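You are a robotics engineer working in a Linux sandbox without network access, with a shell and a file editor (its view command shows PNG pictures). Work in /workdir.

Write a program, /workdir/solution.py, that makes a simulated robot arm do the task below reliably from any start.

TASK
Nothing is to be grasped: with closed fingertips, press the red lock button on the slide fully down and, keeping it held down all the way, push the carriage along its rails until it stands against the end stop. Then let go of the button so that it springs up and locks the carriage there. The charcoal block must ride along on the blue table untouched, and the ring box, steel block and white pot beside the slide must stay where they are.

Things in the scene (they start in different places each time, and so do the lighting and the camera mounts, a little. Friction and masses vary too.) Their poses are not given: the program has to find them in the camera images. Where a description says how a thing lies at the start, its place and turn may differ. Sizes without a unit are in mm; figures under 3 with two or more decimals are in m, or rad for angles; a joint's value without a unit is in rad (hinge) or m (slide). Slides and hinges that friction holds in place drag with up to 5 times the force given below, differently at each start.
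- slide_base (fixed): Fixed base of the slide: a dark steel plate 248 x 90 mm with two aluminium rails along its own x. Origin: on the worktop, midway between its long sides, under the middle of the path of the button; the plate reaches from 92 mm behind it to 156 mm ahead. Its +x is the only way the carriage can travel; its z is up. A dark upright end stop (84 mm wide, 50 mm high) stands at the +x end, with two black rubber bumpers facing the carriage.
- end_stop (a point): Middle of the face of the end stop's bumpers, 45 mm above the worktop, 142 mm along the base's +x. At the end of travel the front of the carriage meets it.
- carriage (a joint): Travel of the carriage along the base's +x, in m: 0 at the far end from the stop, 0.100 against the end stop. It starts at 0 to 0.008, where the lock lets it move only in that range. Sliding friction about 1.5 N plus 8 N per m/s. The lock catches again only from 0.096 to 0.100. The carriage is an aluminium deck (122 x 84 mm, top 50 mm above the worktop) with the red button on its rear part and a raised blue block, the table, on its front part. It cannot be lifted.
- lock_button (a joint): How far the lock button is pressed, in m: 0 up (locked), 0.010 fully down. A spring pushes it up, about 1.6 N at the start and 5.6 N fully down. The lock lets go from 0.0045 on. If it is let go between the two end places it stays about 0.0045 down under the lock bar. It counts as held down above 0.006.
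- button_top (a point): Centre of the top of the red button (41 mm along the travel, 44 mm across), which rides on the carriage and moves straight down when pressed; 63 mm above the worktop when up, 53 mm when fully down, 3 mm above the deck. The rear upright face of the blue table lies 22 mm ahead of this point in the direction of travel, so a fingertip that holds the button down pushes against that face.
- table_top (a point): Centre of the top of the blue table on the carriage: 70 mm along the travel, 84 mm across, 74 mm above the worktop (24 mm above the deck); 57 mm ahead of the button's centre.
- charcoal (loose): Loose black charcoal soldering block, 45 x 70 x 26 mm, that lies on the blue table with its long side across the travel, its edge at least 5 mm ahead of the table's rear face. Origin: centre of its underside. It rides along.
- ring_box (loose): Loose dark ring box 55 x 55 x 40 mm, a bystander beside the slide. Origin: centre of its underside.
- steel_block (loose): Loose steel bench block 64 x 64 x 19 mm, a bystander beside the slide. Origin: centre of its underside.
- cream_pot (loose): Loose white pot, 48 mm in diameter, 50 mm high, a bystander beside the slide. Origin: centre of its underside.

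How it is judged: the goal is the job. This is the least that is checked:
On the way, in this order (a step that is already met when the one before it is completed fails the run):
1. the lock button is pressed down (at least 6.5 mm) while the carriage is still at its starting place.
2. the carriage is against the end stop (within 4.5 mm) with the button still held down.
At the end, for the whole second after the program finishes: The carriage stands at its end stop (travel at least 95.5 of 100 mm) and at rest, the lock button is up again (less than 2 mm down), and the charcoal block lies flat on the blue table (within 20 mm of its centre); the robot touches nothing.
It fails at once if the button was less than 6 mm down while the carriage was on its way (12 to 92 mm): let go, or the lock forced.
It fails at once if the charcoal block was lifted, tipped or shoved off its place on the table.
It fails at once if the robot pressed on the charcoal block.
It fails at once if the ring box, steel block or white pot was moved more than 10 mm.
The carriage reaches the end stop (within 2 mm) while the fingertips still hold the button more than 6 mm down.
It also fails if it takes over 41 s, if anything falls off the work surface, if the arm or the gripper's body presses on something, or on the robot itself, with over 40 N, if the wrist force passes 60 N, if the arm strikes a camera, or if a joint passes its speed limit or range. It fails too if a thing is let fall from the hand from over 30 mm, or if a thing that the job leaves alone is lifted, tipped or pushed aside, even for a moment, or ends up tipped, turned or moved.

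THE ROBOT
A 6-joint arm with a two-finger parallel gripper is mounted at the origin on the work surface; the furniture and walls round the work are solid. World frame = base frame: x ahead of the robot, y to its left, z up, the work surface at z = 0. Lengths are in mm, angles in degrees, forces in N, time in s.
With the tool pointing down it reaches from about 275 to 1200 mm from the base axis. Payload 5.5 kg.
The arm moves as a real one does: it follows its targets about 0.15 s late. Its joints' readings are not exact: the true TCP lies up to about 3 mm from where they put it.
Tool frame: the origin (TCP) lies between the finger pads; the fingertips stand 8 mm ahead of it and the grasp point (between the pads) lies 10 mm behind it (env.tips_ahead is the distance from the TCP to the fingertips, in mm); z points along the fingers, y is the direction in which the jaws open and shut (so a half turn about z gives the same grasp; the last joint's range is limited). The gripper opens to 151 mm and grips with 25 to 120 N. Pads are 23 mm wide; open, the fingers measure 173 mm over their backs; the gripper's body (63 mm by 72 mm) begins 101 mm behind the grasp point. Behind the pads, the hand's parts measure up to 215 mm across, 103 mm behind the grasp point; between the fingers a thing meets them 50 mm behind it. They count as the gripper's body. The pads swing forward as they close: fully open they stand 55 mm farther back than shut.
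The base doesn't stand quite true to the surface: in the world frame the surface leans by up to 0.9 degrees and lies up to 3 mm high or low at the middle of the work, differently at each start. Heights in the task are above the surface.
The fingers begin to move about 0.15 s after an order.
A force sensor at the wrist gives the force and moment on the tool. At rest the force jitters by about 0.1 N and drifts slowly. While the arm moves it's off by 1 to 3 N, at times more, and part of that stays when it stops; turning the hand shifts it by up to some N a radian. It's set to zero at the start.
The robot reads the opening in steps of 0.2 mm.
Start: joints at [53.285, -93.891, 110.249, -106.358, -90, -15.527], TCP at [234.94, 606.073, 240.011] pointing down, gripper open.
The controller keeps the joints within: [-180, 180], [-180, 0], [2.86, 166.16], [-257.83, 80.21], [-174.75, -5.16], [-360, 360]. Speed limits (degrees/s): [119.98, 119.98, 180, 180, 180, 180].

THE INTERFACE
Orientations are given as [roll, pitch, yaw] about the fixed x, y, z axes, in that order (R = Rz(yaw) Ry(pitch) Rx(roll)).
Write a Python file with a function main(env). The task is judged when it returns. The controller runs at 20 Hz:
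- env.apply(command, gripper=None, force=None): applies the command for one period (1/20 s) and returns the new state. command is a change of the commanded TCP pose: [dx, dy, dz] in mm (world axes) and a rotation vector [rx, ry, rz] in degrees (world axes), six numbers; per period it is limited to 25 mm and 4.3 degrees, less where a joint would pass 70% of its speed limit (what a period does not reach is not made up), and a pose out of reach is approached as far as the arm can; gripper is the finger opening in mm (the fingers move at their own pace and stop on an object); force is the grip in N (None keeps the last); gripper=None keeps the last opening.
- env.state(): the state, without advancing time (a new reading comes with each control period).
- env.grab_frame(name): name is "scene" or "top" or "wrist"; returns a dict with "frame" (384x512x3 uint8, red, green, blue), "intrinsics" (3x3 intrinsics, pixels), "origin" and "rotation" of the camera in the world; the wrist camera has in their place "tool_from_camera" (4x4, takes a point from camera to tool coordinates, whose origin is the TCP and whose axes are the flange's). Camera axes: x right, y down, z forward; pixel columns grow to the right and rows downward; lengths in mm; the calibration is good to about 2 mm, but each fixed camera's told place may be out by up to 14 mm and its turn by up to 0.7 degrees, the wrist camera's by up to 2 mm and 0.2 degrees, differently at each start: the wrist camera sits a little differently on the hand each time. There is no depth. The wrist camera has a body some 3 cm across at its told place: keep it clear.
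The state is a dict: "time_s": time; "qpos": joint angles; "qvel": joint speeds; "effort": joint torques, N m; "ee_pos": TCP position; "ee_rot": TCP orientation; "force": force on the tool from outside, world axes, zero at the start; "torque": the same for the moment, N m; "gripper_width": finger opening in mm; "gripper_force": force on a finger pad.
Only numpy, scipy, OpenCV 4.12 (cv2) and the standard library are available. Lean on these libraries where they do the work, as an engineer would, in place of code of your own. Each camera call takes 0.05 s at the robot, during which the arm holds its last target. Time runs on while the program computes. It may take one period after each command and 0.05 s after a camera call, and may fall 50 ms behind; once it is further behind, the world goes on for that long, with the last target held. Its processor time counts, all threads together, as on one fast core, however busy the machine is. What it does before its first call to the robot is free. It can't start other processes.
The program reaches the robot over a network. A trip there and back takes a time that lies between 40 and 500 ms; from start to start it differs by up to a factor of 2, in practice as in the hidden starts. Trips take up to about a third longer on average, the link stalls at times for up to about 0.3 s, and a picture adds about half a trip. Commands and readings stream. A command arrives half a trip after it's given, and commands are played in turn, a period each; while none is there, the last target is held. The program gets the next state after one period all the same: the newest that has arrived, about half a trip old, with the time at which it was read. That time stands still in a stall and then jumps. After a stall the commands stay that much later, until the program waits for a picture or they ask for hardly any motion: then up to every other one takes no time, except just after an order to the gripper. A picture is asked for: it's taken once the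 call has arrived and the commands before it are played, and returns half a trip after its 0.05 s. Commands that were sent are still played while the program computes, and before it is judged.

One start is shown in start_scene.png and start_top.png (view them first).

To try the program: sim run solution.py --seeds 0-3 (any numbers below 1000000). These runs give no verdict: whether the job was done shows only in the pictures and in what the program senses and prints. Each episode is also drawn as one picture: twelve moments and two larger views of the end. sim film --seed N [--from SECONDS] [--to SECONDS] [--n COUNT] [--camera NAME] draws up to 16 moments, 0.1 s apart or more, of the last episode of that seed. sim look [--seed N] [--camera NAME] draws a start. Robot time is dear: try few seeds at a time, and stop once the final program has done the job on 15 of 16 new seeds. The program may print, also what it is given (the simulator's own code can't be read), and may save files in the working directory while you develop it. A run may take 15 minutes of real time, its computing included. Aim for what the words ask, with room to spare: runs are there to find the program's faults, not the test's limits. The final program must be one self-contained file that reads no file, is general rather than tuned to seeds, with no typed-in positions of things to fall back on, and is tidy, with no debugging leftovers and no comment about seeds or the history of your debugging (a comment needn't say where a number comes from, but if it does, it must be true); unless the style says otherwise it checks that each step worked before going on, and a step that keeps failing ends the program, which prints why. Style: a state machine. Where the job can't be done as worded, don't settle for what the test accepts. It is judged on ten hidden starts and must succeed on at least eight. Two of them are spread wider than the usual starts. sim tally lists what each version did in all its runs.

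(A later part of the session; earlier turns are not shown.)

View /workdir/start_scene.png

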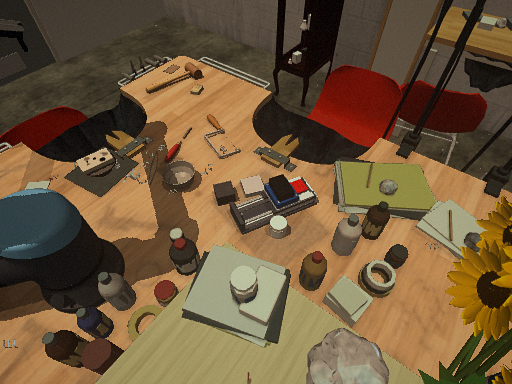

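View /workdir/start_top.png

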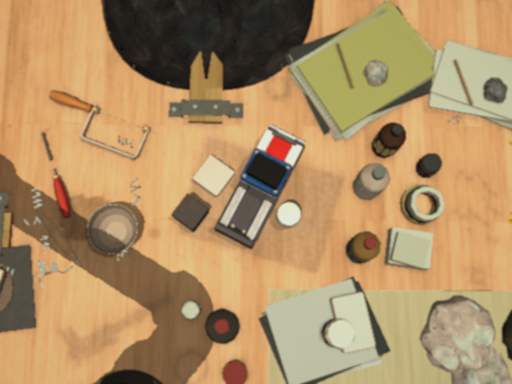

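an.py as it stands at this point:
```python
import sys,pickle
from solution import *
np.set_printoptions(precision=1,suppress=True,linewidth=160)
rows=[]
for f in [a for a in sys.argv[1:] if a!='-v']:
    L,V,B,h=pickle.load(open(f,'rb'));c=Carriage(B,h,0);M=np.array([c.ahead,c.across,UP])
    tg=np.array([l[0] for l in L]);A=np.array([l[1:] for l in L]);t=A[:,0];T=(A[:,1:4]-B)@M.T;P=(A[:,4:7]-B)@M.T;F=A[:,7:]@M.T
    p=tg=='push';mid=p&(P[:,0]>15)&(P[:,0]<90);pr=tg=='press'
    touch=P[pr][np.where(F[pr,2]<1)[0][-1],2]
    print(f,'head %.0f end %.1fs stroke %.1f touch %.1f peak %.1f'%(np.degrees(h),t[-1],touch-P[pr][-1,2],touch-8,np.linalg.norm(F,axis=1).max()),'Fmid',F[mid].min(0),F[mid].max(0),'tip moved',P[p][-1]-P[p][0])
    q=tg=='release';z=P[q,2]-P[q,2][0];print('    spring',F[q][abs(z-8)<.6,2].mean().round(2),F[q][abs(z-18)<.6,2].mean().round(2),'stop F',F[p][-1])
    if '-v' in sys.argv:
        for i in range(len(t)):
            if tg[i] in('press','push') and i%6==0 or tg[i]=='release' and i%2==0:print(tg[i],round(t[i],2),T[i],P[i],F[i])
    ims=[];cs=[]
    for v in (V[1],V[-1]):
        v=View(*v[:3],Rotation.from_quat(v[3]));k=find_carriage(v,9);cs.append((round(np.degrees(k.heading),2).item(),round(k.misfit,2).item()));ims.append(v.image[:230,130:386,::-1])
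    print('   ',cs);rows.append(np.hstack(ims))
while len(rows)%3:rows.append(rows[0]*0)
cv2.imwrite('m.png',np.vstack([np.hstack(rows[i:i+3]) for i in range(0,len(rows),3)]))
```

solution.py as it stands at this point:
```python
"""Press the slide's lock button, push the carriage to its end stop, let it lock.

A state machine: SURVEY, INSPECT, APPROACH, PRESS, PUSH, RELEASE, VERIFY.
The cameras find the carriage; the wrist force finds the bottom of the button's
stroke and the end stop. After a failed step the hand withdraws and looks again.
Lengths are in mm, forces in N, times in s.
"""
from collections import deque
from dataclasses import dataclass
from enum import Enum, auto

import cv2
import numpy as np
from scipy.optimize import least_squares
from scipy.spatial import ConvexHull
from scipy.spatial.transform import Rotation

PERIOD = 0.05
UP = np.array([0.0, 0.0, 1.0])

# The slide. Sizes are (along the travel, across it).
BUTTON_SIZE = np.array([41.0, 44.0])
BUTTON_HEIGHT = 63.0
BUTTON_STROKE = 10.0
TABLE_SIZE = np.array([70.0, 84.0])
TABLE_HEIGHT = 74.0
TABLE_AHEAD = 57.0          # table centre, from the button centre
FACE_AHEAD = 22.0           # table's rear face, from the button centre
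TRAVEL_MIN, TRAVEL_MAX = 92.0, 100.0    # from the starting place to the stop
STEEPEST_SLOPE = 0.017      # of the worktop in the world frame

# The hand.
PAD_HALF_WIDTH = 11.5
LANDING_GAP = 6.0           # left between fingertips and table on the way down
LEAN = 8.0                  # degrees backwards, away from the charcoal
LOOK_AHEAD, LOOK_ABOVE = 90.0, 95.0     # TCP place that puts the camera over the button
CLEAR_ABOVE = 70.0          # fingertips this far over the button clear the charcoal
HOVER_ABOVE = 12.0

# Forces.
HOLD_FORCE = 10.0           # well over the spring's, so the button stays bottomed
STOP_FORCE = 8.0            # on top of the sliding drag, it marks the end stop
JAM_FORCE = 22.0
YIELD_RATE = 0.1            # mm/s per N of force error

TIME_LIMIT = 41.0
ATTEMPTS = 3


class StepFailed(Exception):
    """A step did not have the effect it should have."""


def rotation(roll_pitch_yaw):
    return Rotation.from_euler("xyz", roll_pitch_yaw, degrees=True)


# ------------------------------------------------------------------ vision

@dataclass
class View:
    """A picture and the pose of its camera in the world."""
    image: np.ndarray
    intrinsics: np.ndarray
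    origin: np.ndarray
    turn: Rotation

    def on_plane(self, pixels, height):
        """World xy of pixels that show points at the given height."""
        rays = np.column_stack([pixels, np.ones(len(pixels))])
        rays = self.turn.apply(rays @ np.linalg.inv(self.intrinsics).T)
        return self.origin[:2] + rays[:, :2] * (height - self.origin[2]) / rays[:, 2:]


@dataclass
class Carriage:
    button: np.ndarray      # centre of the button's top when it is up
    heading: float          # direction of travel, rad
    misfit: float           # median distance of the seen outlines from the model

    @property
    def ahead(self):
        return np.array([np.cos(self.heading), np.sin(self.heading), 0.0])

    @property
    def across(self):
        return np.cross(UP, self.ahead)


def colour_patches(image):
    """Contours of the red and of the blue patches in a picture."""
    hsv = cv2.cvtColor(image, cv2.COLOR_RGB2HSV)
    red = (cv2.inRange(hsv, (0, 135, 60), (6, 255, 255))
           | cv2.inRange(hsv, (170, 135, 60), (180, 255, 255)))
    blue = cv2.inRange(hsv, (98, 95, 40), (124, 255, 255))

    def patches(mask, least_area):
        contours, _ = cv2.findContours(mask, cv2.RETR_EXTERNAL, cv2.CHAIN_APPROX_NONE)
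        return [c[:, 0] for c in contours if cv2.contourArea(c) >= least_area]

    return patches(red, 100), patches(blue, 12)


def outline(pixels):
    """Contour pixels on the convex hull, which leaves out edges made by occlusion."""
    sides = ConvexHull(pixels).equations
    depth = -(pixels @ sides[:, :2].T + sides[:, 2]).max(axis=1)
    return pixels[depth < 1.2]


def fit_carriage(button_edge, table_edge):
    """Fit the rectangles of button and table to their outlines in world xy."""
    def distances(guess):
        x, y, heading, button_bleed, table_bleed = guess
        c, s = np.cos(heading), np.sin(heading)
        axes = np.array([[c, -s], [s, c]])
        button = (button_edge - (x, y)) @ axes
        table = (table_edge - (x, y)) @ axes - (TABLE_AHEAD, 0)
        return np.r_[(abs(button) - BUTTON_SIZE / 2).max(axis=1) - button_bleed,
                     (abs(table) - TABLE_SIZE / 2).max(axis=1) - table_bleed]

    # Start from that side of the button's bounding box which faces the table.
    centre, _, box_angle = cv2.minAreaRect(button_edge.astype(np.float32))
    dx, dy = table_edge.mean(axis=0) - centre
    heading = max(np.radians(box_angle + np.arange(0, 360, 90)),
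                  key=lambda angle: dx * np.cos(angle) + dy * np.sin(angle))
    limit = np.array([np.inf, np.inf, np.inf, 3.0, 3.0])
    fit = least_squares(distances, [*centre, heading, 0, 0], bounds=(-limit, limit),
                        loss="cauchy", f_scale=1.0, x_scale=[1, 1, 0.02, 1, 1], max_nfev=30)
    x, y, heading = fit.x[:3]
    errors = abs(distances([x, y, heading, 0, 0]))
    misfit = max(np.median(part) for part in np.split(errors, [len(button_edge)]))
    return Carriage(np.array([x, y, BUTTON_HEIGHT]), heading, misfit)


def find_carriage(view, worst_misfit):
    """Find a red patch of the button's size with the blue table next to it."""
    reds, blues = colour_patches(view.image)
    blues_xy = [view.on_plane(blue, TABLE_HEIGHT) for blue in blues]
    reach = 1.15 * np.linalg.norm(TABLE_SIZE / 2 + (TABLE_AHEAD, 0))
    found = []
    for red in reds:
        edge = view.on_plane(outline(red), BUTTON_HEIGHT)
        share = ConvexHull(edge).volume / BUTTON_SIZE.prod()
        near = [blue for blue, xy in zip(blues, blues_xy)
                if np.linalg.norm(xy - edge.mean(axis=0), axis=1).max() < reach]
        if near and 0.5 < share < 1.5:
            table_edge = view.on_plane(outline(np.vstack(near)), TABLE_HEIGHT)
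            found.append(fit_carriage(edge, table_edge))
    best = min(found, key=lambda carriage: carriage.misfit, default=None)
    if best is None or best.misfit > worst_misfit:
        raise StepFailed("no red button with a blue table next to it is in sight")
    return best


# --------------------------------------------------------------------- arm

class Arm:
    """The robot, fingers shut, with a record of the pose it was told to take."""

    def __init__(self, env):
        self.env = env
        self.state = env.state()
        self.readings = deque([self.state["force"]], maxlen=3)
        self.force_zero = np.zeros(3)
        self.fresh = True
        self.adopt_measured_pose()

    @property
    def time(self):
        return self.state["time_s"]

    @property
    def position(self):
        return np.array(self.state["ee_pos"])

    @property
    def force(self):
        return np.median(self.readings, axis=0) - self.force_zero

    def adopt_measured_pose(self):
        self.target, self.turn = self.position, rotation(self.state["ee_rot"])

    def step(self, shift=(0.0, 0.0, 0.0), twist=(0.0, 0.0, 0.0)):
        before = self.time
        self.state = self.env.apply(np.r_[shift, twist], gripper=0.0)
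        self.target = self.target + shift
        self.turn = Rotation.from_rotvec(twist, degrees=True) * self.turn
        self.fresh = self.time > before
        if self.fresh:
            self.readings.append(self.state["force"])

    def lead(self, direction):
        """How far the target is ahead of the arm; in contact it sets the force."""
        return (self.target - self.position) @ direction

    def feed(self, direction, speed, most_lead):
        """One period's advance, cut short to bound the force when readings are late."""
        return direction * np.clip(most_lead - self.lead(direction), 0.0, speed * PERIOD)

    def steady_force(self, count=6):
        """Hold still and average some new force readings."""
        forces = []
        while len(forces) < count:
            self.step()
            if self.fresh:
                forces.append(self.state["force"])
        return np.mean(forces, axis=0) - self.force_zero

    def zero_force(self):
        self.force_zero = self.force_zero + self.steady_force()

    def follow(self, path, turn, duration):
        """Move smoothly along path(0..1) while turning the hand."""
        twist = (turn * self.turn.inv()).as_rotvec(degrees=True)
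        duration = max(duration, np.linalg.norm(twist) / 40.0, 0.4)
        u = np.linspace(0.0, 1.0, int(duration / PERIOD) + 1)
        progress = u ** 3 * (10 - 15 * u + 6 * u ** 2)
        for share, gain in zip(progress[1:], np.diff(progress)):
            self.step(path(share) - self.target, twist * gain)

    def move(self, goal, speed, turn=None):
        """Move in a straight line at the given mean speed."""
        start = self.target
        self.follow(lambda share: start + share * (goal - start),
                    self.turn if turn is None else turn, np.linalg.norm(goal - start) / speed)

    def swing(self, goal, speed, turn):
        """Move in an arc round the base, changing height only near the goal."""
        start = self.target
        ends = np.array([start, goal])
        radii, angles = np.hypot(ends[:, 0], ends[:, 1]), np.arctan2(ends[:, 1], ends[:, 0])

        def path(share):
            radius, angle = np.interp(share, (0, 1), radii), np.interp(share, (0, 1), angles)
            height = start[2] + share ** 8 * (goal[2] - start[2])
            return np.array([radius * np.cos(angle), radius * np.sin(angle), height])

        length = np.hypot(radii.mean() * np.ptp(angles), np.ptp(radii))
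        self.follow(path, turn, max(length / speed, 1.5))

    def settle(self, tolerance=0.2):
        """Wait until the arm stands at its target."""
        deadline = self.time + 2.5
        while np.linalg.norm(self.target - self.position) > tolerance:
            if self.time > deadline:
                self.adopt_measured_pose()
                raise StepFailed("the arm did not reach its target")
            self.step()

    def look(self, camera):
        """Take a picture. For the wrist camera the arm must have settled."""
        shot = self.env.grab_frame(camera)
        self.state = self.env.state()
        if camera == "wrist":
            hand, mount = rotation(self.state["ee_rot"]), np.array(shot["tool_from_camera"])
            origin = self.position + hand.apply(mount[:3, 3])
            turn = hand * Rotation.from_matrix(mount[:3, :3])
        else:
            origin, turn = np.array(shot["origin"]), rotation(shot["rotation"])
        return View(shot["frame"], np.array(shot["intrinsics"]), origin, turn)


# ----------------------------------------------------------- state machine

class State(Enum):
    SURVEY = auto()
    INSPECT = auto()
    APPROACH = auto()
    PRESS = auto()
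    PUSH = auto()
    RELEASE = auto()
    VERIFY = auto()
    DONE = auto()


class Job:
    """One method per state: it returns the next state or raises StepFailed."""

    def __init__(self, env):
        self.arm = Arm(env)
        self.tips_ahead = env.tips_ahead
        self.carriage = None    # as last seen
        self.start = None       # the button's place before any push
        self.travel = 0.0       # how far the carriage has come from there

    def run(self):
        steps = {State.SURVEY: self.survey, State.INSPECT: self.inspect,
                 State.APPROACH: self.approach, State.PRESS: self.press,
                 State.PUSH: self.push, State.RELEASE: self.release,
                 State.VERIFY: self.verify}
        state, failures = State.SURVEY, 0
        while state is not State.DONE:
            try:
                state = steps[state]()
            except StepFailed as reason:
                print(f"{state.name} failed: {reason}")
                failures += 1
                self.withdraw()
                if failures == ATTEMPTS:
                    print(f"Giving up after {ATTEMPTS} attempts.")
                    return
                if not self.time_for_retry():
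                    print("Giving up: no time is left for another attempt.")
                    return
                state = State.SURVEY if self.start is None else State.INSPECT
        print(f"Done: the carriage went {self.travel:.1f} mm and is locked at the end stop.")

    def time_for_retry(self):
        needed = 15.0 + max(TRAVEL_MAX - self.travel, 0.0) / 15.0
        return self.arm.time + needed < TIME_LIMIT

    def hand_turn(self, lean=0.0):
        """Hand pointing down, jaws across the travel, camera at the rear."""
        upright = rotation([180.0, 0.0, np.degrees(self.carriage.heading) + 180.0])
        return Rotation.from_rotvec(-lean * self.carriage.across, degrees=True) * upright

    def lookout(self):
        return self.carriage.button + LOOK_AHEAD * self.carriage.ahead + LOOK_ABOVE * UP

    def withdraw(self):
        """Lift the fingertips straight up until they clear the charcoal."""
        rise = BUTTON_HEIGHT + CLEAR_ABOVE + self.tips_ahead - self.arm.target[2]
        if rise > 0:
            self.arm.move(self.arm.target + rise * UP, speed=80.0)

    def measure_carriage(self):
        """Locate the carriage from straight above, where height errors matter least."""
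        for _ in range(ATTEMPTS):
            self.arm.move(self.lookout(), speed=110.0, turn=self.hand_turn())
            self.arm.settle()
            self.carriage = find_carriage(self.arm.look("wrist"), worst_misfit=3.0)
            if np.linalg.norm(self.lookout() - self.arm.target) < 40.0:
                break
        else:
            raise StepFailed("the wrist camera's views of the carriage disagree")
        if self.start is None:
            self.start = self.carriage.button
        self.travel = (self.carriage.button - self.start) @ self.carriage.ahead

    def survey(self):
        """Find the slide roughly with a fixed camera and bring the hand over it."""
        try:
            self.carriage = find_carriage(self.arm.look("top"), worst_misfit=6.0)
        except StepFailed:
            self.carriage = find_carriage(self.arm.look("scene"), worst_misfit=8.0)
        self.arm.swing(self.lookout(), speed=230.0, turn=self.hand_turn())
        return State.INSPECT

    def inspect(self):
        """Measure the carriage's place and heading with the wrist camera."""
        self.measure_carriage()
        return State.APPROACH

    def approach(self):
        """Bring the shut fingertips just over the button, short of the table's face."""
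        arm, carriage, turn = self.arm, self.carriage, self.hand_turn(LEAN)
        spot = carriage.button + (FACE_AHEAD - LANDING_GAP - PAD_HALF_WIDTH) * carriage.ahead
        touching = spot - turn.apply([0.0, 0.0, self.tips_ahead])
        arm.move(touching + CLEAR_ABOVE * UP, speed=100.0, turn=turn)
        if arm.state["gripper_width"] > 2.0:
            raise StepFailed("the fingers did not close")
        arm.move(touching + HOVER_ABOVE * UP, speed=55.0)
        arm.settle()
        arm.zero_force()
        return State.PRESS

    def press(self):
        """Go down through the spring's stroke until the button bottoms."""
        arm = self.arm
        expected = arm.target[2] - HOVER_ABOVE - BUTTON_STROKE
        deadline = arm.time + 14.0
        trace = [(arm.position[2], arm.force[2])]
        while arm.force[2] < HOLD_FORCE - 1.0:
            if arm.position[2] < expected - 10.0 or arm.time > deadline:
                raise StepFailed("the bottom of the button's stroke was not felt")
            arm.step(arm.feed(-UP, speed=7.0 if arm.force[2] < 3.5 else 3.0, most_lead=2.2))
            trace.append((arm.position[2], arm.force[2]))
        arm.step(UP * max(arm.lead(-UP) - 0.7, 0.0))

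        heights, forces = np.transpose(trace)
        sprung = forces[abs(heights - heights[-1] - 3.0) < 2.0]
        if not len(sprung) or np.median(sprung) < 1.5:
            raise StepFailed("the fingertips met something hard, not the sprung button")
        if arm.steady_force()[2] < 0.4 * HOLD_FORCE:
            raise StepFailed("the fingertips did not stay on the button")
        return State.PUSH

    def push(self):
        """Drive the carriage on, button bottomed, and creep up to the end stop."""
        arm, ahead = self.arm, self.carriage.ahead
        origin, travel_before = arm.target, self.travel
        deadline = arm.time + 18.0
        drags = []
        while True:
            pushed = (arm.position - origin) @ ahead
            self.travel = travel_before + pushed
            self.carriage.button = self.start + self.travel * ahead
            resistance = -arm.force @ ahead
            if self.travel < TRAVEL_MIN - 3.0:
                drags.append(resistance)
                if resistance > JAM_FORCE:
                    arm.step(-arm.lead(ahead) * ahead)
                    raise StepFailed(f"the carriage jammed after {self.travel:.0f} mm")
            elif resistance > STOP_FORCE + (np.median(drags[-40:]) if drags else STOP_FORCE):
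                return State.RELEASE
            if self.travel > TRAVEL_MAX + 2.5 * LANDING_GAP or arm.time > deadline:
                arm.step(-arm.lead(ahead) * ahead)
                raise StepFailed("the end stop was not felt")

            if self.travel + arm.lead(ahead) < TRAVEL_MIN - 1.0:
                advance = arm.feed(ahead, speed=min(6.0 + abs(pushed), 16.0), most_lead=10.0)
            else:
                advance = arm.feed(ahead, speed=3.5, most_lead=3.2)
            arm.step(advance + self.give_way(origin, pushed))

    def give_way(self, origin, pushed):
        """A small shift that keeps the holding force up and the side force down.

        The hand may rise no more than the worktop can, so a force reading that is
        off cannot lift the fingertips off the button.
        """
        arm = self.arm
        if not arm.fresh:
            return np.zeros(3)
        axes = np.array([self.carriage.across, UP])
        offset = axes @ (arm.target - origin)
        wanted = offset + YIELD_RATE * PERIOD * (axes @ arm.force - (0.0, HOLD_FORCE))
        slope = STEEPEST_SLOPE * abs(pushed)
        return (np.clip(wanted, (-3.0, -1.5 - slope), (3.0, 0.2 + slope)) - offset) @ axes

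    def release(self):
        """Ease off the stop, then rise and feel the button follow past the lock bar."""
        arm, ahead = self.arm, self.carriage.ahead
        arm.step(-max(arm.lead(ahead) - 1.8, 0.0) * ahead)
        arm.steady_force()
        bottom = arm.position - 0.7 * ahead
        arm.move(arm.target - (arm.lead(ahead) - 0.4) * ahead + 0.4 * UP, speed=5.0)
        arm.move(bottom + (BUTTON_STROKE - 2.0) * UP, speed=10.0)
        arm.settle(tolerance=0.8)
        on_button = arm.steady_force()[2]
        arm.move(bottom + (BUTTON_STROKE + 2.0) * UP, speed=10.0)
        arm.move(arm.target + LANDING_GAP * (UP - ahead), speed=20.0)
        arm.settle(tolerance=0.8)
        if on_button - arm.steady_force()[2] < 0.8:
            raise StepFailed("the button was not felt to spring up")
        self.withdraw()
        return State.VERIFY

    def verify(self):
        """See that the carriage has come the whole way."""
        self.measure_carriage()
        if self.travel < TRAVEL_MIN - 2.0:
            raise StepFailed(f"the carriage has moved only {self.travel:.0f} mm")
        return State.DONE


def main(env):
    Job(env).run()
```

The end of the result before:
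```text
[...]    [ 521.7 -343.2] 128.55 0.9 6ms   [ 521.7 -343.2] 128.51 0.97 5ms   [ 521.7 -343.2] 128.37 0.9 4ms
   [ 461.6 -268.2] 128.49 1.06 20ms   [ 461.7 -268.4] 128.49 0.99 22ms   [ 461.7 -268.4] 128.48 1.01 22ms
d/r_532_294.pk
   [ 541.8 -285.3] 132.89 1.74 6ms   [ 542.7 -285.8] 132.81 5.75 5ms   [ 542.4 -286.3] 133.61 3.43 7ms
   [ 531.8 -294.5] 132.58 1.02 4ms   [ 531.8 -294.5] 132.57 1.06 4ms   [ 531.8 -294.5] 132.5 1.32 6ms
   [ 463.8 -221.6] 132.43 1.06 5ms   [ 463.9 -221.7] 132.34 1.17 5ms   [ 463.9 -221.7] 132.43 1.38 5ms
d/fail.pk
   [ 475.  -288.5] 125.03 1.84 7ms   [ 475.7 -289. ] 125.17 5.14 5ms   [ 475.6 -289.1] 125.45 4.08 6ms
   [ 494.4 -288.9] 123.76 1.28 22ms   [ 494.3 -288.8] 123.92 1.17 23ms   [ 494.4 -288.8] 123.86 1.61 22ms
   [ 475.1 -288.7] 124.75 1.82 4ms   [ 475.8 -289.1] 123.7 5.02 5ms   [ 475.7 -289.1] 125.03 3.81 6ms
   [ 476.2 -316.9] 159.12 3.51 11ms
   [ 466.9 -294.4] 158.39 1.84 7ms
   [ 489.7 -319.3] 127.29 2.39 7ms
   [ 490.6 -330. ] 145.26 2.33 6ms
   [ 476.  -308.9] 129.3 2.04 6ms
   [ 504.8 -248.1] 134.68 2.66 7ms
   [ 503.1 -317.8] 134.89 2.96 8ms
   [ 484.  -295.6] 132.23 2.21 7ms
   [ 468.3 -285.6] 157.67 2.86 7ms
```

```bash
cd /workdir; sed -i 's/"top"), worst_misfit=6.0/"top"), worst_misfit=8.0/; s/needed = 15.0 +/needed = 19.0 +/' solution.py; mkdir -p old; mv d/r_* old; cat solution.py tail.py > dev.py; sim run dev.py --seeds 11; sim run dev.py --seeds 20-23; python3 an.py d/r_*; python3 -c "
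import cv2;m=cv2.imread('m.png');cv2.imwrite('m.png',cv2.resize(m,None,fx=1.25,fy=1.25))"
```

View /workdir/m.png

```text
seed 11: ran (29.96 s)
  peaks (forces smoothed over 0.04 s; joint_speed as a share of its limit): {'wrist_N': 15.91, 'joint_speed': 0.38}
  printed:
    Done: the carriage went 99.0 mm and is locked at the end stop.
    d/r_494_288.pk
seed 11 drawn, picture: /workdir/pics/film_16_11.png
1 run
seed 20: ran (29.07 s)
  peaks (forces smoothed over 0.04 s; joint_speed as a share of its limit): {'wrist_N': 15.22, 'joint_speed': 0.37}
  printed:
    Done: the carriage went 96.9 mm and is locked at the end stop.
    d/r_506_310.pk
seed 21: ran (29.2 s)
  peaks (forces smoothed over 0.04 s; joint_speed as a share of its limit): {'wrist_N': 19.21, 'joint_speed': 0.36}
  printed:
    Done: the carriage went 94.8 mm and is locked at the end stop.
    d/r_512_314.pk
seed 22: ran (30.19 s)
  peaks (forces smoothed over 0.04 s; joint_speed as a share of its limit): {'wrist_N': 20.07, 'joint_speed': 0.36}
  printed:
    Done: the carriage went 96.3 mm and is locked at the end stop.
    d/r_511_354.pk
seed 23: ran (28.29 s)
  peaks (forces smoothed over 0.04 s; joint_speed as a share of its limit): {'wrist_N': 18.49, 'joint_speed': 0.37}
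  printed:
    Done: the carriage went 95.0 mm and is locked at the end stop.
    d/r_485_347.pk
seed 20 drawn, picture: /workdir/pics/film_20_20.png
seed 21 drawn, picture: /workdir/pics/film_20_21.png
seed 22 drawn, picture: /workdir/pics/film_20_22.png
seed 23 drawn, picture: /workdir/pics/film_20_23.png
4 run
d/r_485_347.pk head 127 end 26.8s stroke 10.6 touch 6.4 peak 18.9 Fmid [-8.2  0.3  6. ] [-6.6  2.   9. ] tip moved [101.6   0.9  -1. ]
    spring 2.13 -0.22 stop F [-17.4  -0.2   0.1]
    [(126.89, 0.62), (126.95, 0.64)]
d/r_494_288.pk head 124 end 28.5s stroke 10.8 touch 0.3 peak 16.4 Fmid [-5.3  0.3  7.7] [-3.4  2.1  9.1] tip moved [105.1   0.6  -0.9]
    spring 2.06 -0.35 stop F [-13.9  -0.1   3.3]
    [(123.71, 1.33), (123.87, 1.37)]
d/r_506_310.pk head 142 end 27.6s stroke 10.5 touch 4.5 peak 15.5 Fmid [-3.4 -0.2  7. ] [-2.2  1.6  8.5] tip moved [104.3   0.6  -1.6]
    spring 2.15 -0.25 stop F [-12.8  -0.1   3.7]
    [(142.25, 0.56), (142.32, 0.77)]
d/r_511_354.pk head 147 end 28.7s stroke 10.7 touch 1.2 peak 20.2 Fmid [-8.1 -0.6  7.1] [-6.6  1.4 10.8] tip moved [103.8   0.5   0.2]
    spring 2.51 0.04 stop F [-17.8   0.2   0.7]
    [(147.16, 1.1), (147.28, 1.16)]
d/r_512_314.pk head 126 end 27.7s stroke 10.7 touch 3.8 peak 19.5 Fmid [-6.6  0.1  7.7] [-5.2  2.  10.7] tip moved [103.    0.9   0.1]
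    spring 2.27 -0.24 stop F [-16.4  -0.3  -0.9]
    [(126.07, 0.73), (125.98, 0.76)]
```

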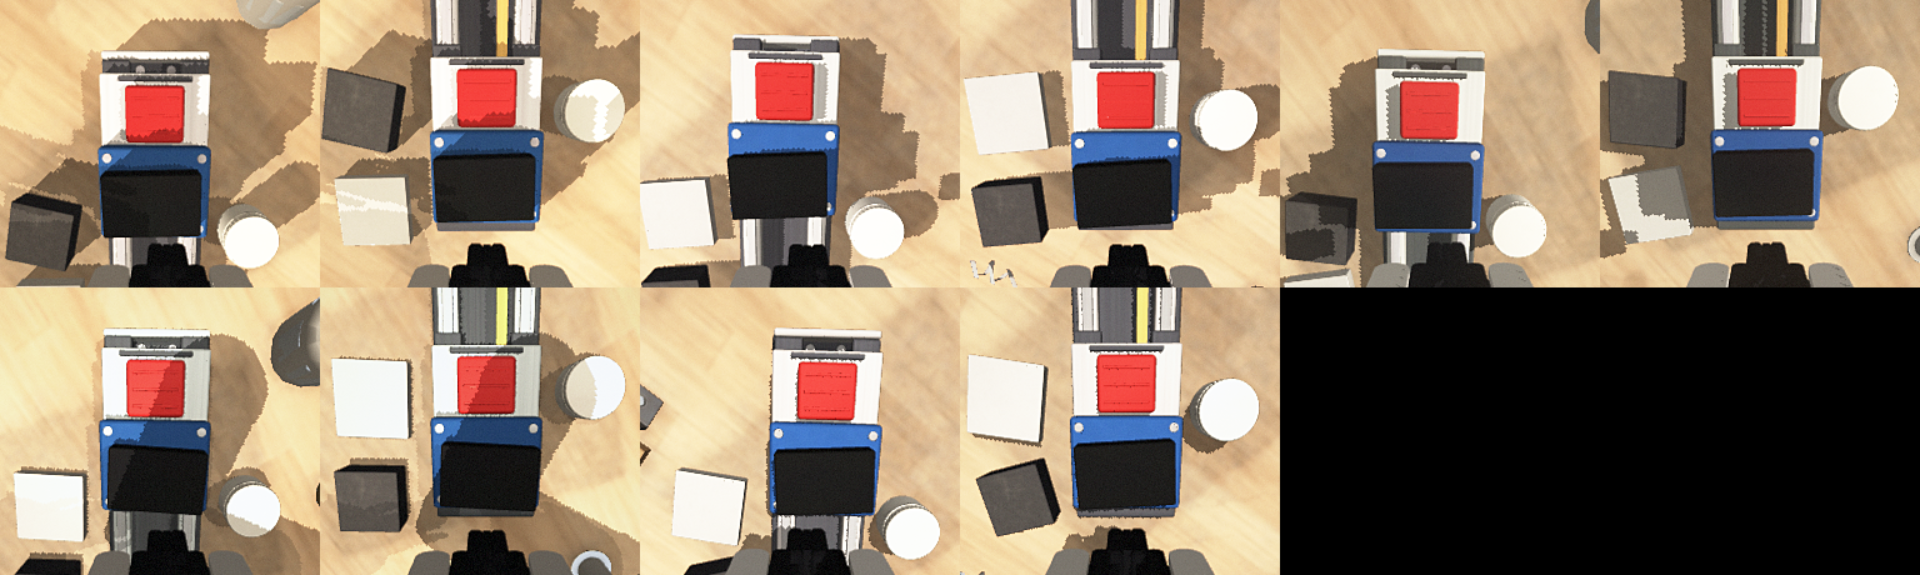

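```bash
cd /workdir; sed -i 's/^HOVER_ABOVE = 12.0/HOVER_ABOVE = 15.0          # more than the height errors of worktop and arm together/; s/^HOLD_FORCE = 10.0/HOLD_FORCE = 11.0/; s/^YIELD_RATE = 0.1 /YIELD_RATE = 0.13/' solution.py; sed -n 1,50p solution.py; sim run solution.py --seeds 100-107
```

```text
"""Press the slide's lock button, push the carriage to its end stop, let it lock.

A state machine: SURVEY, INSPECT, APPROACH, PRESS, PUSH, RELEASE, VERIFY.
The cameras find the carriage; the wrist force finds the bottom of the button's
stroke and the end stop. After a failed step the hand withdraws and looks again.
Lengths are in mm, forces in N, times in s.
"""
from collections import deque
from dataclasses import dataclass
from enum import Enum, auto

import cv2
import numpy as np
from scipy.optimize import least_squares
from scipy.spatial import ConvexHull
from scipy.spatial.transform import Rotation

PERIOD = 0.05
UP = np.array([0.0, 0.0, 1.0])

# The slide. Sizes are (along the travel, across it).
BUTTON_SIZE = np.array([41.0, 44.0])
BUTTON_HEIGHT = 63.0
BUTTON_STROKE = 10.0
TABLE_SIZE = np.array([70.0, 84.0])
TABLE_HEIGHT = 74.0
TABLE_AHEAD = 57.0          # table centre, from the button centre
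FACE_AHEAD = 22.0           # table's rear face, from the button centre
TRAVEL_MIN, TRAVEL_MAX = 92.0, 100.0    # from the starting place to the stop
STEEPEST_SLOPE = 0.017      # of the worktop in the world frame

# The hand.
PAD_HALF_WIDTH = 11.5
LANDING_GAP = 6.0           # left between fingertips and table on the way down
LEAN = 8.0                  # degrees backwards, away from the charcoal
LOOK_AHEAD, LOOK_ABOVE = 90.0, 95.0     # TCP place that puts the camera over the button
CLEAR_ABOVE = 70.0          # fingertips this far over the button clear the charcoal
HOVER_ABOVE = 15.0          # more than the height errors of worktop and arm together

# Forces.
HOLD_FORCE = 11.0           # well over the spring's, so the button stays bottomed
STOP_FORCE = 8.0            # on top of the sliding drag, it marks the end stop
JAM_FORCE = 22.0
YIELD_RATE = 0.13           # mm/s per N of force error

TIME_LIMIT = 41.0
ATTEMPTS = 3


class StepFailed(Exception):
seed 100: ran (28.59 s)
  peaks (forces smoothed over 0.04 s; joint_speed as a share of its limit): {'wrist_N': 16.8, 'joint_speed': 0.36}
  printed:
    Done: the carriage went 92.3 mm and is locked at the end stop.
seed 101: ran (31.0 s)
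  peaks (forces smoothed over 0.04 s; joint_speed as a share of its limit): {'wrist_N': 19.74, 'joint_speed': 0.36}
  printed:
    Done: the carriage went 97.6 mm and is locked at the end stop.
seed 102: ran (29.92 s)
  peaks (forces smoothed over 0.04 s; joint_speed as a share of its limit): {'wrist_N': 18.39, 'joint_speed': 0.37}
  printed:
    Done: the carriage went 94.7 mm and is locked at the end stop.
seed 103: ran (29.65 s)
  peaks (forces smoothed over 0.04 s; joint_speed as a share of its limit): {'wrist_N': 20.03, 'joint_speed': 0.37}
  printed:
    Done: the carriage went 92.5 mm and is locked at the end stop.
seed 104: ran (30.56 s)
  peaks (forces smoothed over 0.04 s; joint_speed as a share of its limit): {'wrist_N': 18.16, 'joint_speed': 0.37}
  printed:
    Done: the carriage went 97.1 mm and is locked at the end stop.
seed 105: ran (30.31 s)
  peaks (forces smoothed over 0.04 s; joint_speed as a share of its limit): {'wrist_N': 22.53, 'joint_speed': 0.38}
  printed:
    Done: the carriage went 96.8 mm and is locked at the end stop.
seed 106: ran (29.37 s)
  peaks (forces smoothed over 0.04 s; joint_speed as a share of its limit): {'wrist_N': 18.48, 'joint_speed': 0.37}
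  printed:
    Done: the carriage went 92.2 mm and is locked at the end stop.
seed 107: ran (29.94 s)
  peaks (forces smoothed over 0.04 s; joint_speed as a share of its limit): {'wrist_N': 17.69, 'joint_speed': 0.37}
  printed:
    Done: the carriage went 96.3 mm and is locked at the end stop.
seed 100 drawn, picture: /workdir/pics/film_28_100.png
seed 101 drawn, picture: /workdir/pics/film_28_101.png
seed 102 drawn, picture: /workdir/pics/film_28_102.png
seed 103 drawn, picture: /workdir/pics/film_28_103.png
seed 104 drawn, picture: /workdir/pics/film_28_104.png
seed 105 drawn, picture: /workdir/pics/film_28_105.png
seed 106 drawn, picture: /workdir/pics/film_28_106.png
seed 107 drawn, picture: /workdir/pics/film_28_107.png
8 run
```

```bash
cd /workdir; sim run solution.py --seeds 108-115 | grep -v drawn; python3 -c "
import cv2,glob,numpy as np
I=[cv2.imread(glob.glob(f'pics/film_*_{s}.png')[0])[675:975,120:500] for s in range(100,116)]
cv2.imwrite('m.png',np.vstack([np.hstack(I[k:k+4]) for k in range(0,16,4)]))"; sim tally; sim film --seed 105 --from 10 --to 27 --n 12 --camera wrist
```

View /workdir/m.png

```text
seed 108: ran (30.08 s)
  peaks (forces smoothed over 0.04 s; joint_speed as a share of its limit): {'wrist_N': 17.35, 'joint_speed': 0.35}
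  printed:
    Done: the carriage went 97.9 mm and is locked at the end stop.
seed 109: ran (30.15 s)
  peaks (forces smoothed over 0.04 s; joint_speed as a share of its limit): {'wrist_N': 21.77, 'joint_speed': 0.37}
  printed:
    Done: the carriage went 95.5 mm and is locked at the end stop.
seed 110: ran (30.81 s)
  peaks (forces smoothed over 0.04 s; joint_speed as a share of its limit): {'wrist_N': 18.38, 'joint_speed': 0.37}
  printed:
    Done: the carriage went 97.8 mm and is locked at the end stop.
seed 111: ran (29.1 s)
  peaks (forces smoothed over 0.04 s; joint_speed as a share of its limit): {'wrist_N': 18.22, 'joint_speed': 0.37}
  printed:
    Done: the carriage went 94.0 mm and is locked at the end stop.
seed 112: ran (31.79 s)
  peaks (forces smoothed over 0.04 s; joint_speed as a share of its limit): {'wrist_N': 19.8, 'joint_speed': 0.39}
  printed:
    Done: the carriage went 99.1 mm and is locked at the end stop.
seed 113: ran (30.44 s)
  peaks (forces smoothed over 0.04 s; joint_speed as a share of its limit): {'wrist_N': 18.42, 'joint_speed': 0.37}
  printed:
    Done: the carriage went 96.2 mm and is locked at the end stop.
seed 114: ran (30.45 s)
  peaks (forces smoothed over 0.04 s; joint_speed as a share of its limit): {'wrist_N': 18.8, 'joint_speed': 0.36}
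  printed:
    Done: the carriage went 95.0 mm and is locked at the end stop.
seed 115: ran (31.67 s)
  peaks (forces smoothed over 0.04 s; joint_speed as a share of its limit): {'wrist_N': 17.4, 'joint_speed': 0.36}
  printed:
    Done: the carriage went 99.8 mm and is locked at the end stop.
8 run
version 1, p0.py: 1 runs, on seeds 1; peak wrist force 0 N, highest fall 0 mm, largest shift of a thing to be left alone 0 mm
version 2, p1.py: 3 runs, on seeds 1-2,6; peak wrist force 2 N, highest fall 0 mm, largest shift of a thing to be left alone 0 mm
version 3, p1.py: 3 runs, on seeds 1-2,6; peak wrist force 2 N, highest fall 0 mm, largest shift of a thing to be left alone 0 mm
version 4, p2.py: 1 runs, on seeds 2; peak wrist force 60 N, highest fall 0 mm, largest shift of a thing to be left alone 0 mm
version 5, p2.py: 1 runs, on seeds 2; peak wrist force 60 N, highest fall 0 mm, largest shift of a thing to be left alone 0 mm
version 6, dev.py: 1 runs, on seeds 2; peak wrist force 19 N, highest fall 0 mm, largest shift of a thing to be left alone 0 mm
version 7, dev.py: 4 runs, on seeds 10-13; peak wrist force 19 N, highest fall 0 mm, largest shift of a thing to be left alone 0 mm
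version 8, dev.py: 1 runs, on seeds 11; peak wrist force 1 N, highest fall 0 mm, largest shift of a thing to be left alone 0 mm
version 9, dev.py: 5 runs, on seeds 11,20-23; peak wrist force 20 N, highest fall 0 mm, largest shift of a thing to be left alone 0 mm
version 10, solution.py as it stands: 16 runs, on seeds 100-115; peak wrist force 22 N, highest fall 0 mm, largest shift of a thing to be left alone 0 mm
picture: /workdir/pics/part_0_105.png
```

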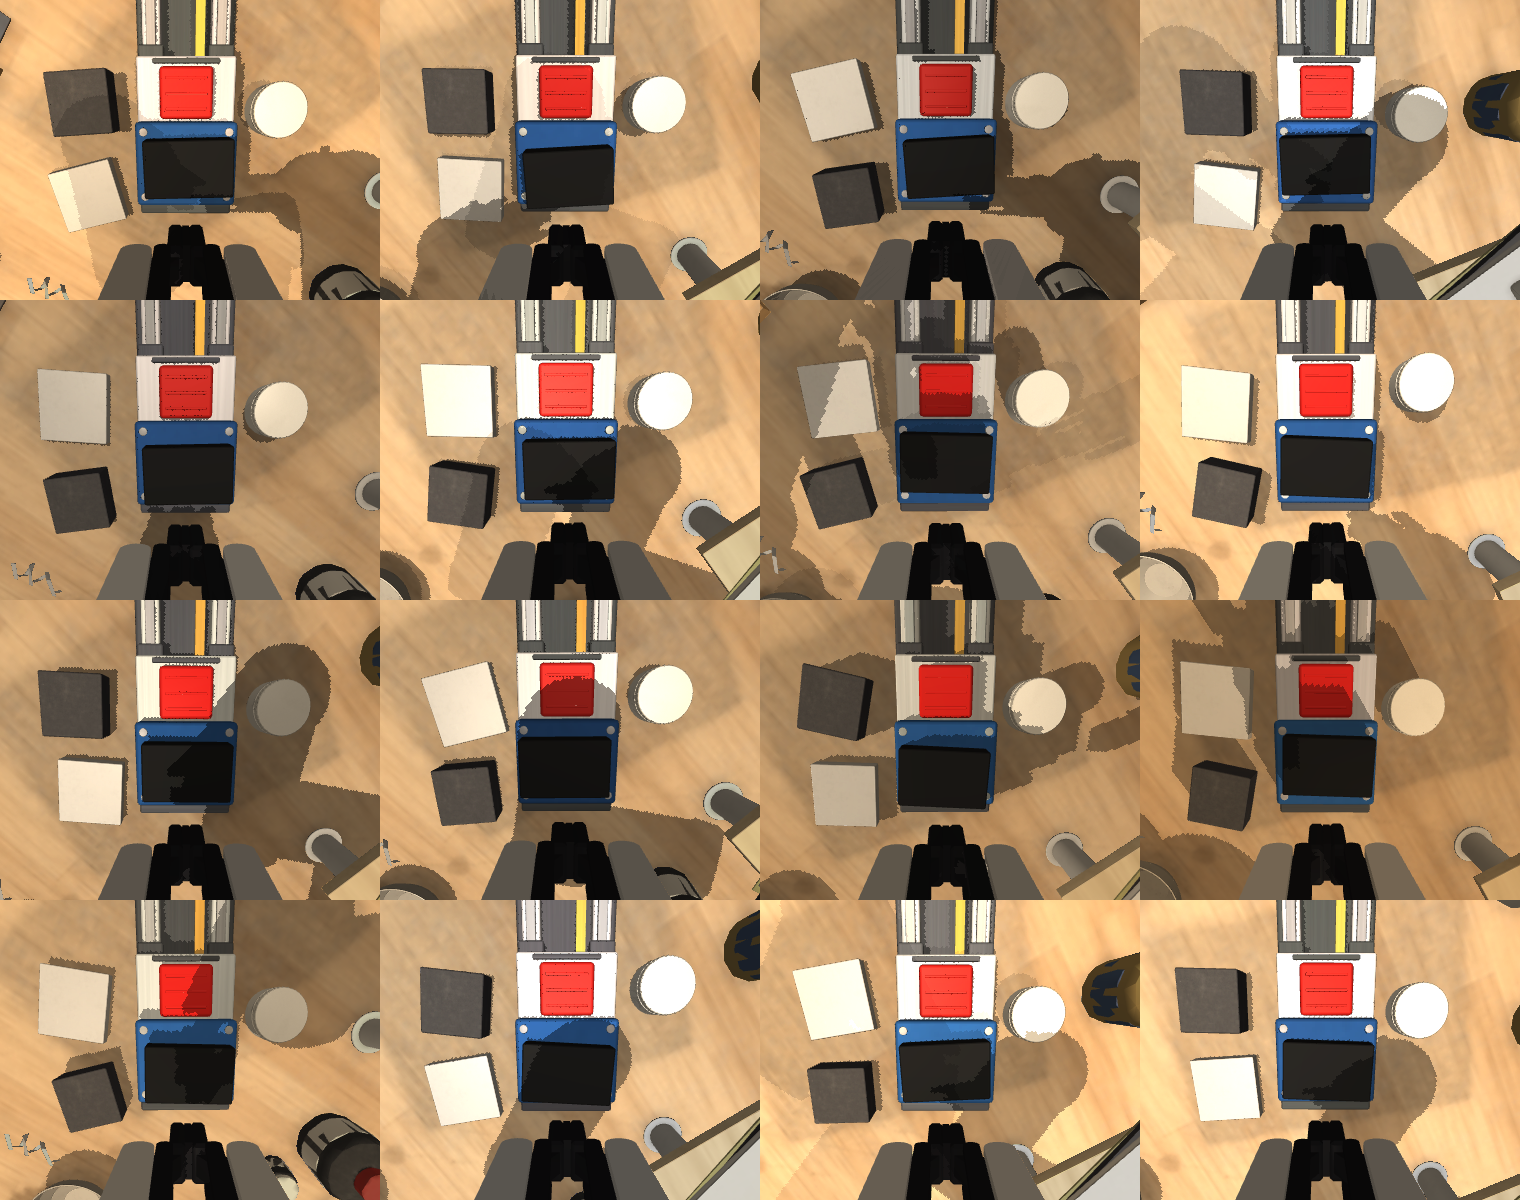

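```bash
cd /workdir; python3 -c "
from solution import *
import pickle
F=pickle.load(open('d/p0.pk','rb'))
v={n:View(F[n]['frame'],F[n]['intrinsics'],F[n]['origin'],rotation(F[n]['rotation'])) for n in('top','scene')}
for h in(0,100,150,200,250):print(h,'shelf corner',v['top'].on_plane(np.array([[270,280]]),h))
c=Carriage(np.array([481.4,-311.3,63]),np.radians(158),0);print('final look TCP',c.button+190*c.ahead+95*UP)
L=pickle.load(open('d/p1_468.pk','rb'))
cv2.imwrite('m.png',np.hstack([F['top']['frame'],F['scene']['frame'],L[3]['frame']])[...,::-1])"
```

View /workdir/m.png

```text
0 shelf corner [[ 241.98651913 -260.70630405]]
100 shelf corner [[ 239.23658488 -257.16815738]]
150 shelf corner [[ 237.86161775 -255.39908405]]
200 shelf corner [[ 236.48665062 -253.63001072]]
250 shelf corner [[ 235.1116835  -251.86093739]]
final look TCP [ 305.23506763 -240.12474725  158.        ]
```

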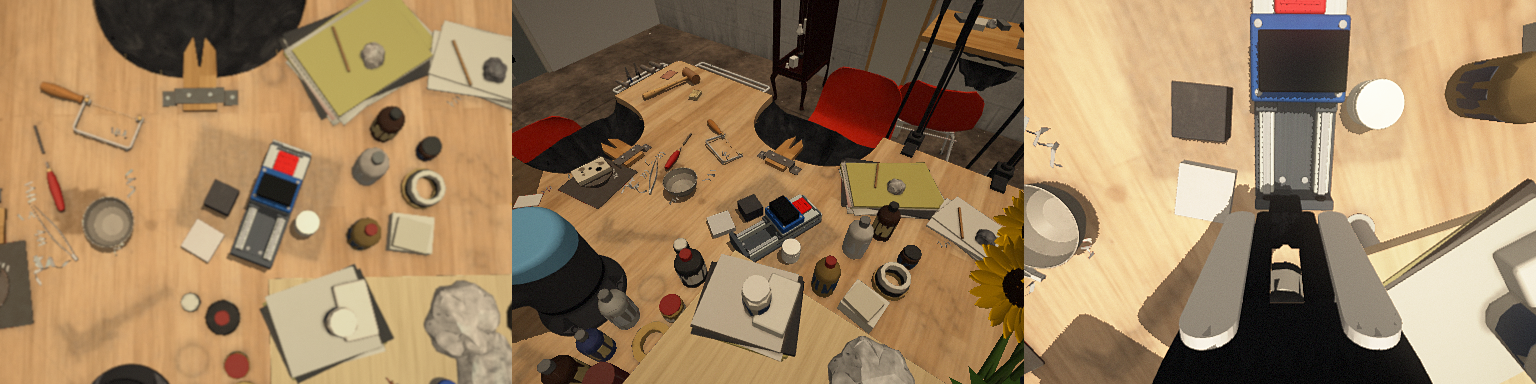

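```bash
cd /workdir; python3 - <<'E'
s=open('solution.py').read()
def r(a,b):
    global s
    assert s.count(a)==1,a
    s=s.replace(a,b)
r("""        return self.carriage.button + LOOK_AHEAD * self.carriage.ahead + LOOK_ABOVE * UP
""",'''        """TCP place from which the wrist camera sees the carriage past the fingers.

        There may be furniture beyond the end stop, so the hand stays over the
        button's path and goes higher instead.
        """
        held_back = np.clip(self.travel + LOOK_AHEAD - TRAVEL_MAX - FACE_AHEAD, 0.0, LOOK_AHEAD)
        return (self.carriage.button + (LOOK_AHEAD - held_back) * self.carriage.ahead
                + (LOOK_ABOVE + 1.8 * held_back) * UP)
''')
r("Locate the carriage from straight above, where height errors matter least.","Locate the carriage from above, where height errors matter least.")
r("worst_misfit=3.0","worst_misfit=3.5")
open('solution.py','w').write(s)
E
mv d/r_* old; cat solution.py tail.py > dev.py; sim run dev.py --seeds 1; sim run dev.py --seeds 8; python3 an.py d/r_*
```

View /workdir/m.png

```text
seed 1: ran (30.5 s)
  peaks (forces smoothed over 0.04 s; joint_speed as a share of its limit): {'wrist_N': 20.02, 'joint_speed': 0.39}
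  printed:
    Done: the carriage went 95.7 mm and is locked at the end stop.
    d/r_481_311.pk
seed 1 drawn, picture: /workdir/pics/film_37_1.png
1 run
seed 8: ran (29.92 s)
  peaks (forces smoothed over 0.04 s; joint_speed as a share of its limit): {'wrist_N': 24.92, 'joint_speed': 0.37}
  printed:
    Done: the carriage went 91.7 mm and is locked at the end stop.
    d/r_500_304.pk
seed 8 drawn, picture: /workdir/pics/film_38_8.png
1 run
d/r_481_311.pk head 158 end 29.0s stroke 10.8 touch 1.8 peak 20.4 Fmid [-7.8 -1.2  9.9] [-6.8  0.9 12.8] tip moved [103.7   0.5   1. ]
    spring 2.26 -0.33 stop F [-17.2  -0.1   3.7]
    [(158.32, 1.12), (158.33, 1.59)]
d/r_500_304.pk head 152 end 28.4s stroke 10.6 touch 1.6 peak 25.2 Fmid [-8.1 -0.4  9.5] [-6.9  2.  11.9] tip moved [100.5   1.    0.3]
    spring 2.43 -0.09 stop F [-17.7   0.5   1.4]
    [(151.91, 1.01), (152.0, 1.25)]
```

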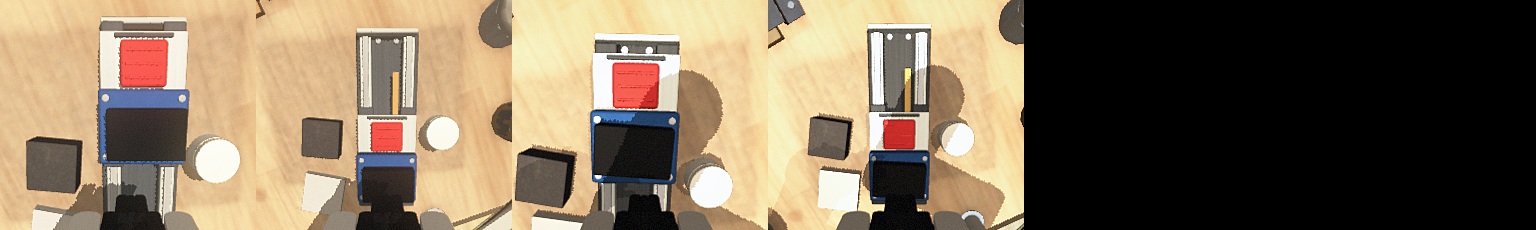

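```bash
cd /workdir; (sim run solution.py --seeds 200-207; sim run solution.py --seeds 208-215) | grep -v -e drawn -e printed | sed 's/peaks (.*)://'; python3 -c "
import cv2,glob,numpy as np
I=[cv2.resize(cv2.imread(glob.glob(f'pics/film_*_{s}.png')[0])[690:940,170:450],None,fx=1.35,fy=1.35) for s in range(200,216)]
cv2.imwrite('m.png',np.vstack([np.hstack(I[k:k+4]) for k in range(0,16,4)]))"; sim tally | tail -2
```

View /workdir/m.png

```text
seed 200: ran (30.51 s)
   {'wrist_N': 19.98, 'joint_speed': 0.36}
    Done: the carriage went 94.1 mm and is locked at the end stop.
seed 201: ran (30.64 s)
   {'wrist_N': 18.69, 'joint_speed': 0.36}
    Done: the carriage went 91.6 mm and is locked at the end stop.
seed 202: ran (31.4 s)
   {'wrist_N': 18.82, 'joint_speed': 0.36}
    Done: the carriage went 95.7 mm and is locked at the end stop.
seed 203: ran (30.4 s)
   {'wrist_N': 22.61, 'joint_speed': 0.37}
    Done: the carriage went 95.0 mm and is locked at the end stop.
seed 204: ran (31.16 s)
   {'wrist_N': 26.04, 'joint_speed': 0.36}
    Done: the carriage went 98.6 mm and is locked at the end stop.
seed 205: ran (31.86 s)
   {'wrist_N': 19.21, 'joint_speed': 0.36}
    Done: the carriage went 95.5 mm and is locked at the end stop.
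seed 206: ran (29.77 s)
   {'wrist_N': 21.2, 'joint_speed': 0.37}
    Done: the carriage went 91.3 mm and is locked at the end stop.
seed 207: ran (30.02 s)
   {'wrist_N': 18.74, 'joint_speed': 0.38}
    Done: the carriage went 92.2 mm and is locked at the end stop.
8 run
seed 208: ran (30.77 s)
   {'wrist_N': 20.6, 'joint_speed': 0.36}
    Done: the carriage went 90.9 mm and is locked at the end stop.
seed 209: ran (31.51 s)
   {'wrist_N': 19.61, 'joint_speed': 0.37}
    Done: the carriage went 97.4 mm and is locked at the end stop.
seed 210: ran (31.78 s)
   {'wrist_N': 17.58, 'joint_speed': 0.36}
    Done: the carriage went 97.7 mm and is locked at the end stop.
seed 211: ran (32.22 s)
   {'wrist_N': 17.08, 'joint_speed': 0.36}
    Done: the carriage went 95.2 mm and is locked at the end stop.
seed 212: ran (29.63 s)
   {'wrist_N': 19.27, 'joint_speed': 0.36}
    Done: the carriage went 97.3 mm and is locked at the end stop.
seed 213: ran (30.12 s)
   {'wrist_N': 18.03, 'joint_speed': 0.37}
    Done: the carriage went 94.9 mm and is locked at the end stop.
seed 214: ran (29.77 s)
   {'wrist_N': 16.58, 'joint_speed': 0.36}
    Done: the carriage went 94.8 mm and is locked at the end stop.
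seed 215: ran (30.7 s)
   {'wrist_N': 22.94, 'joint_speed': 0.36}
    Done: the carriage went 94.0 mm and is locked at the end stop.
8 run
version 11, dev.py: 2 runs, on seeds 1,8; peak wrist force 25 N, highest fall 0 mm, largest shift of a thing to be left alone 0 mm
version 12, solution.py as it stands: 16 runs, on seeds 200-215; peak wrist force 26 N, highest fall 0 mm, largest shift of a thing to be left alone 0 mm
```

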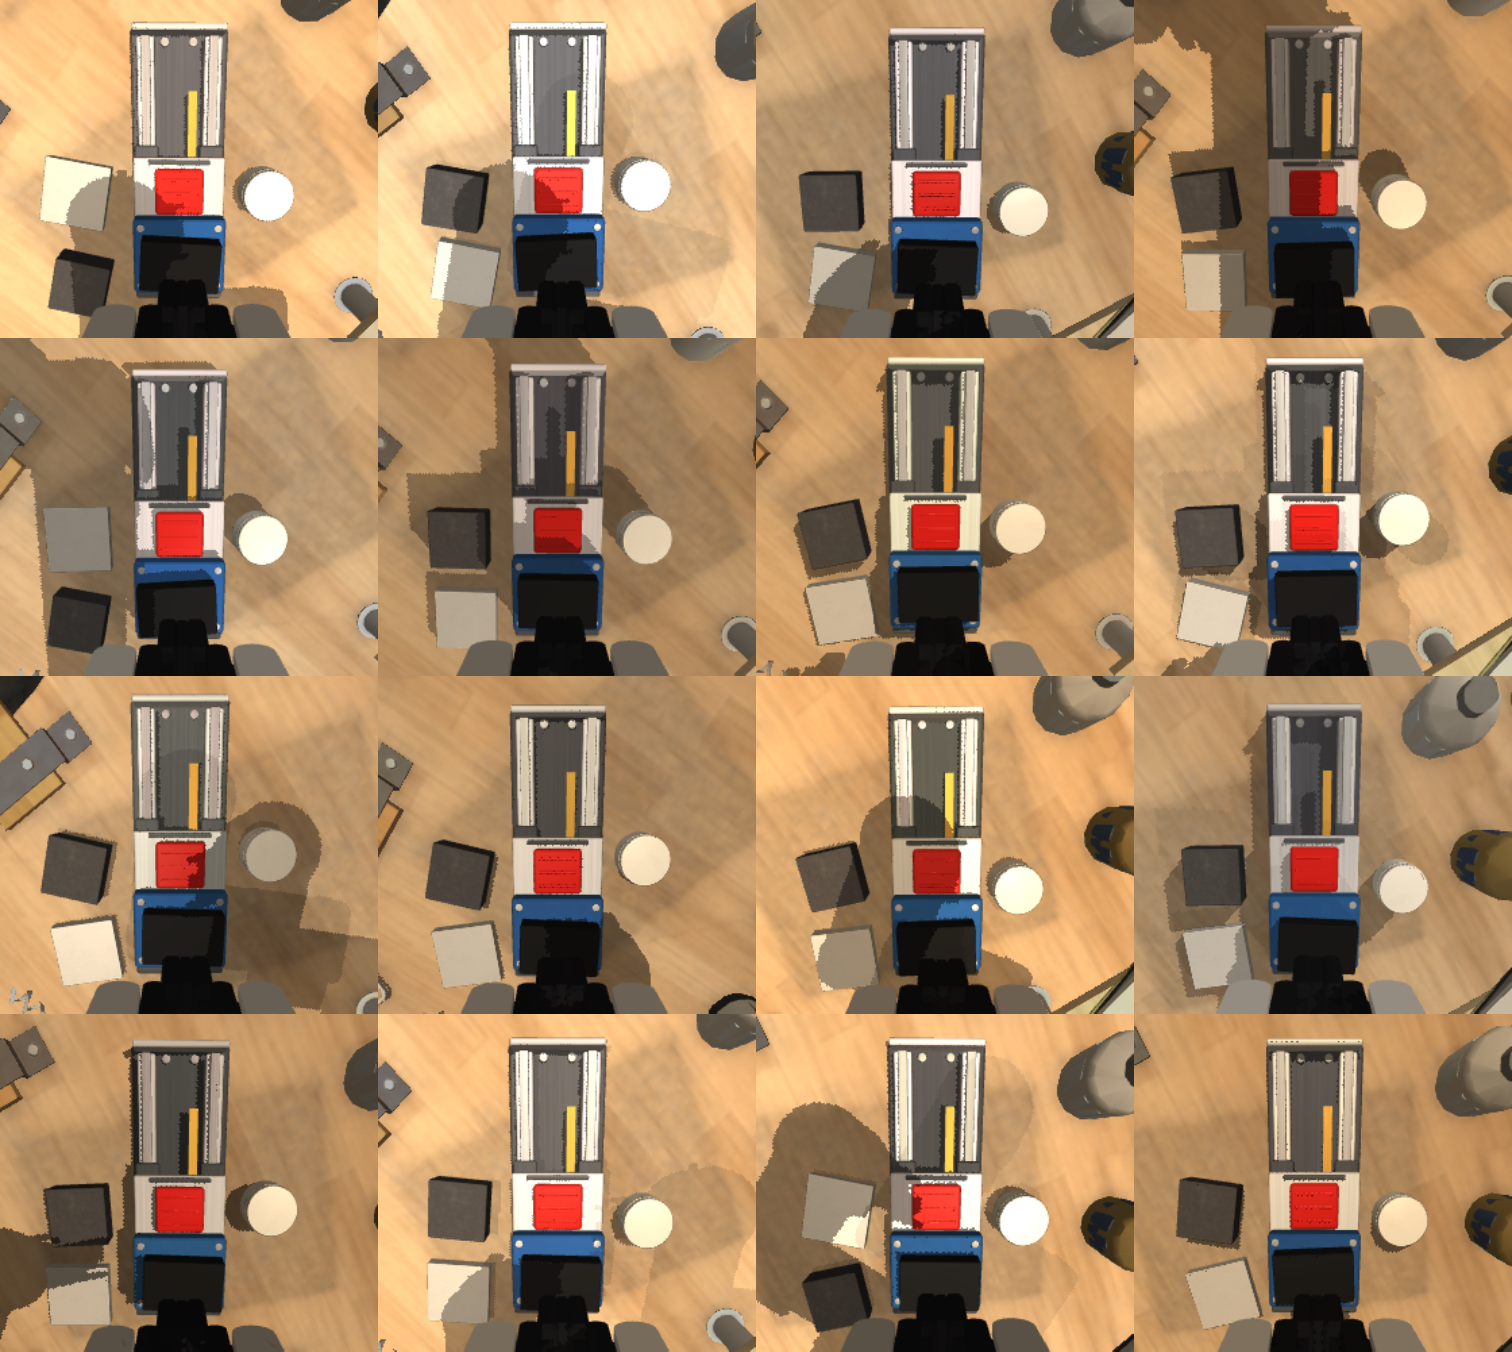

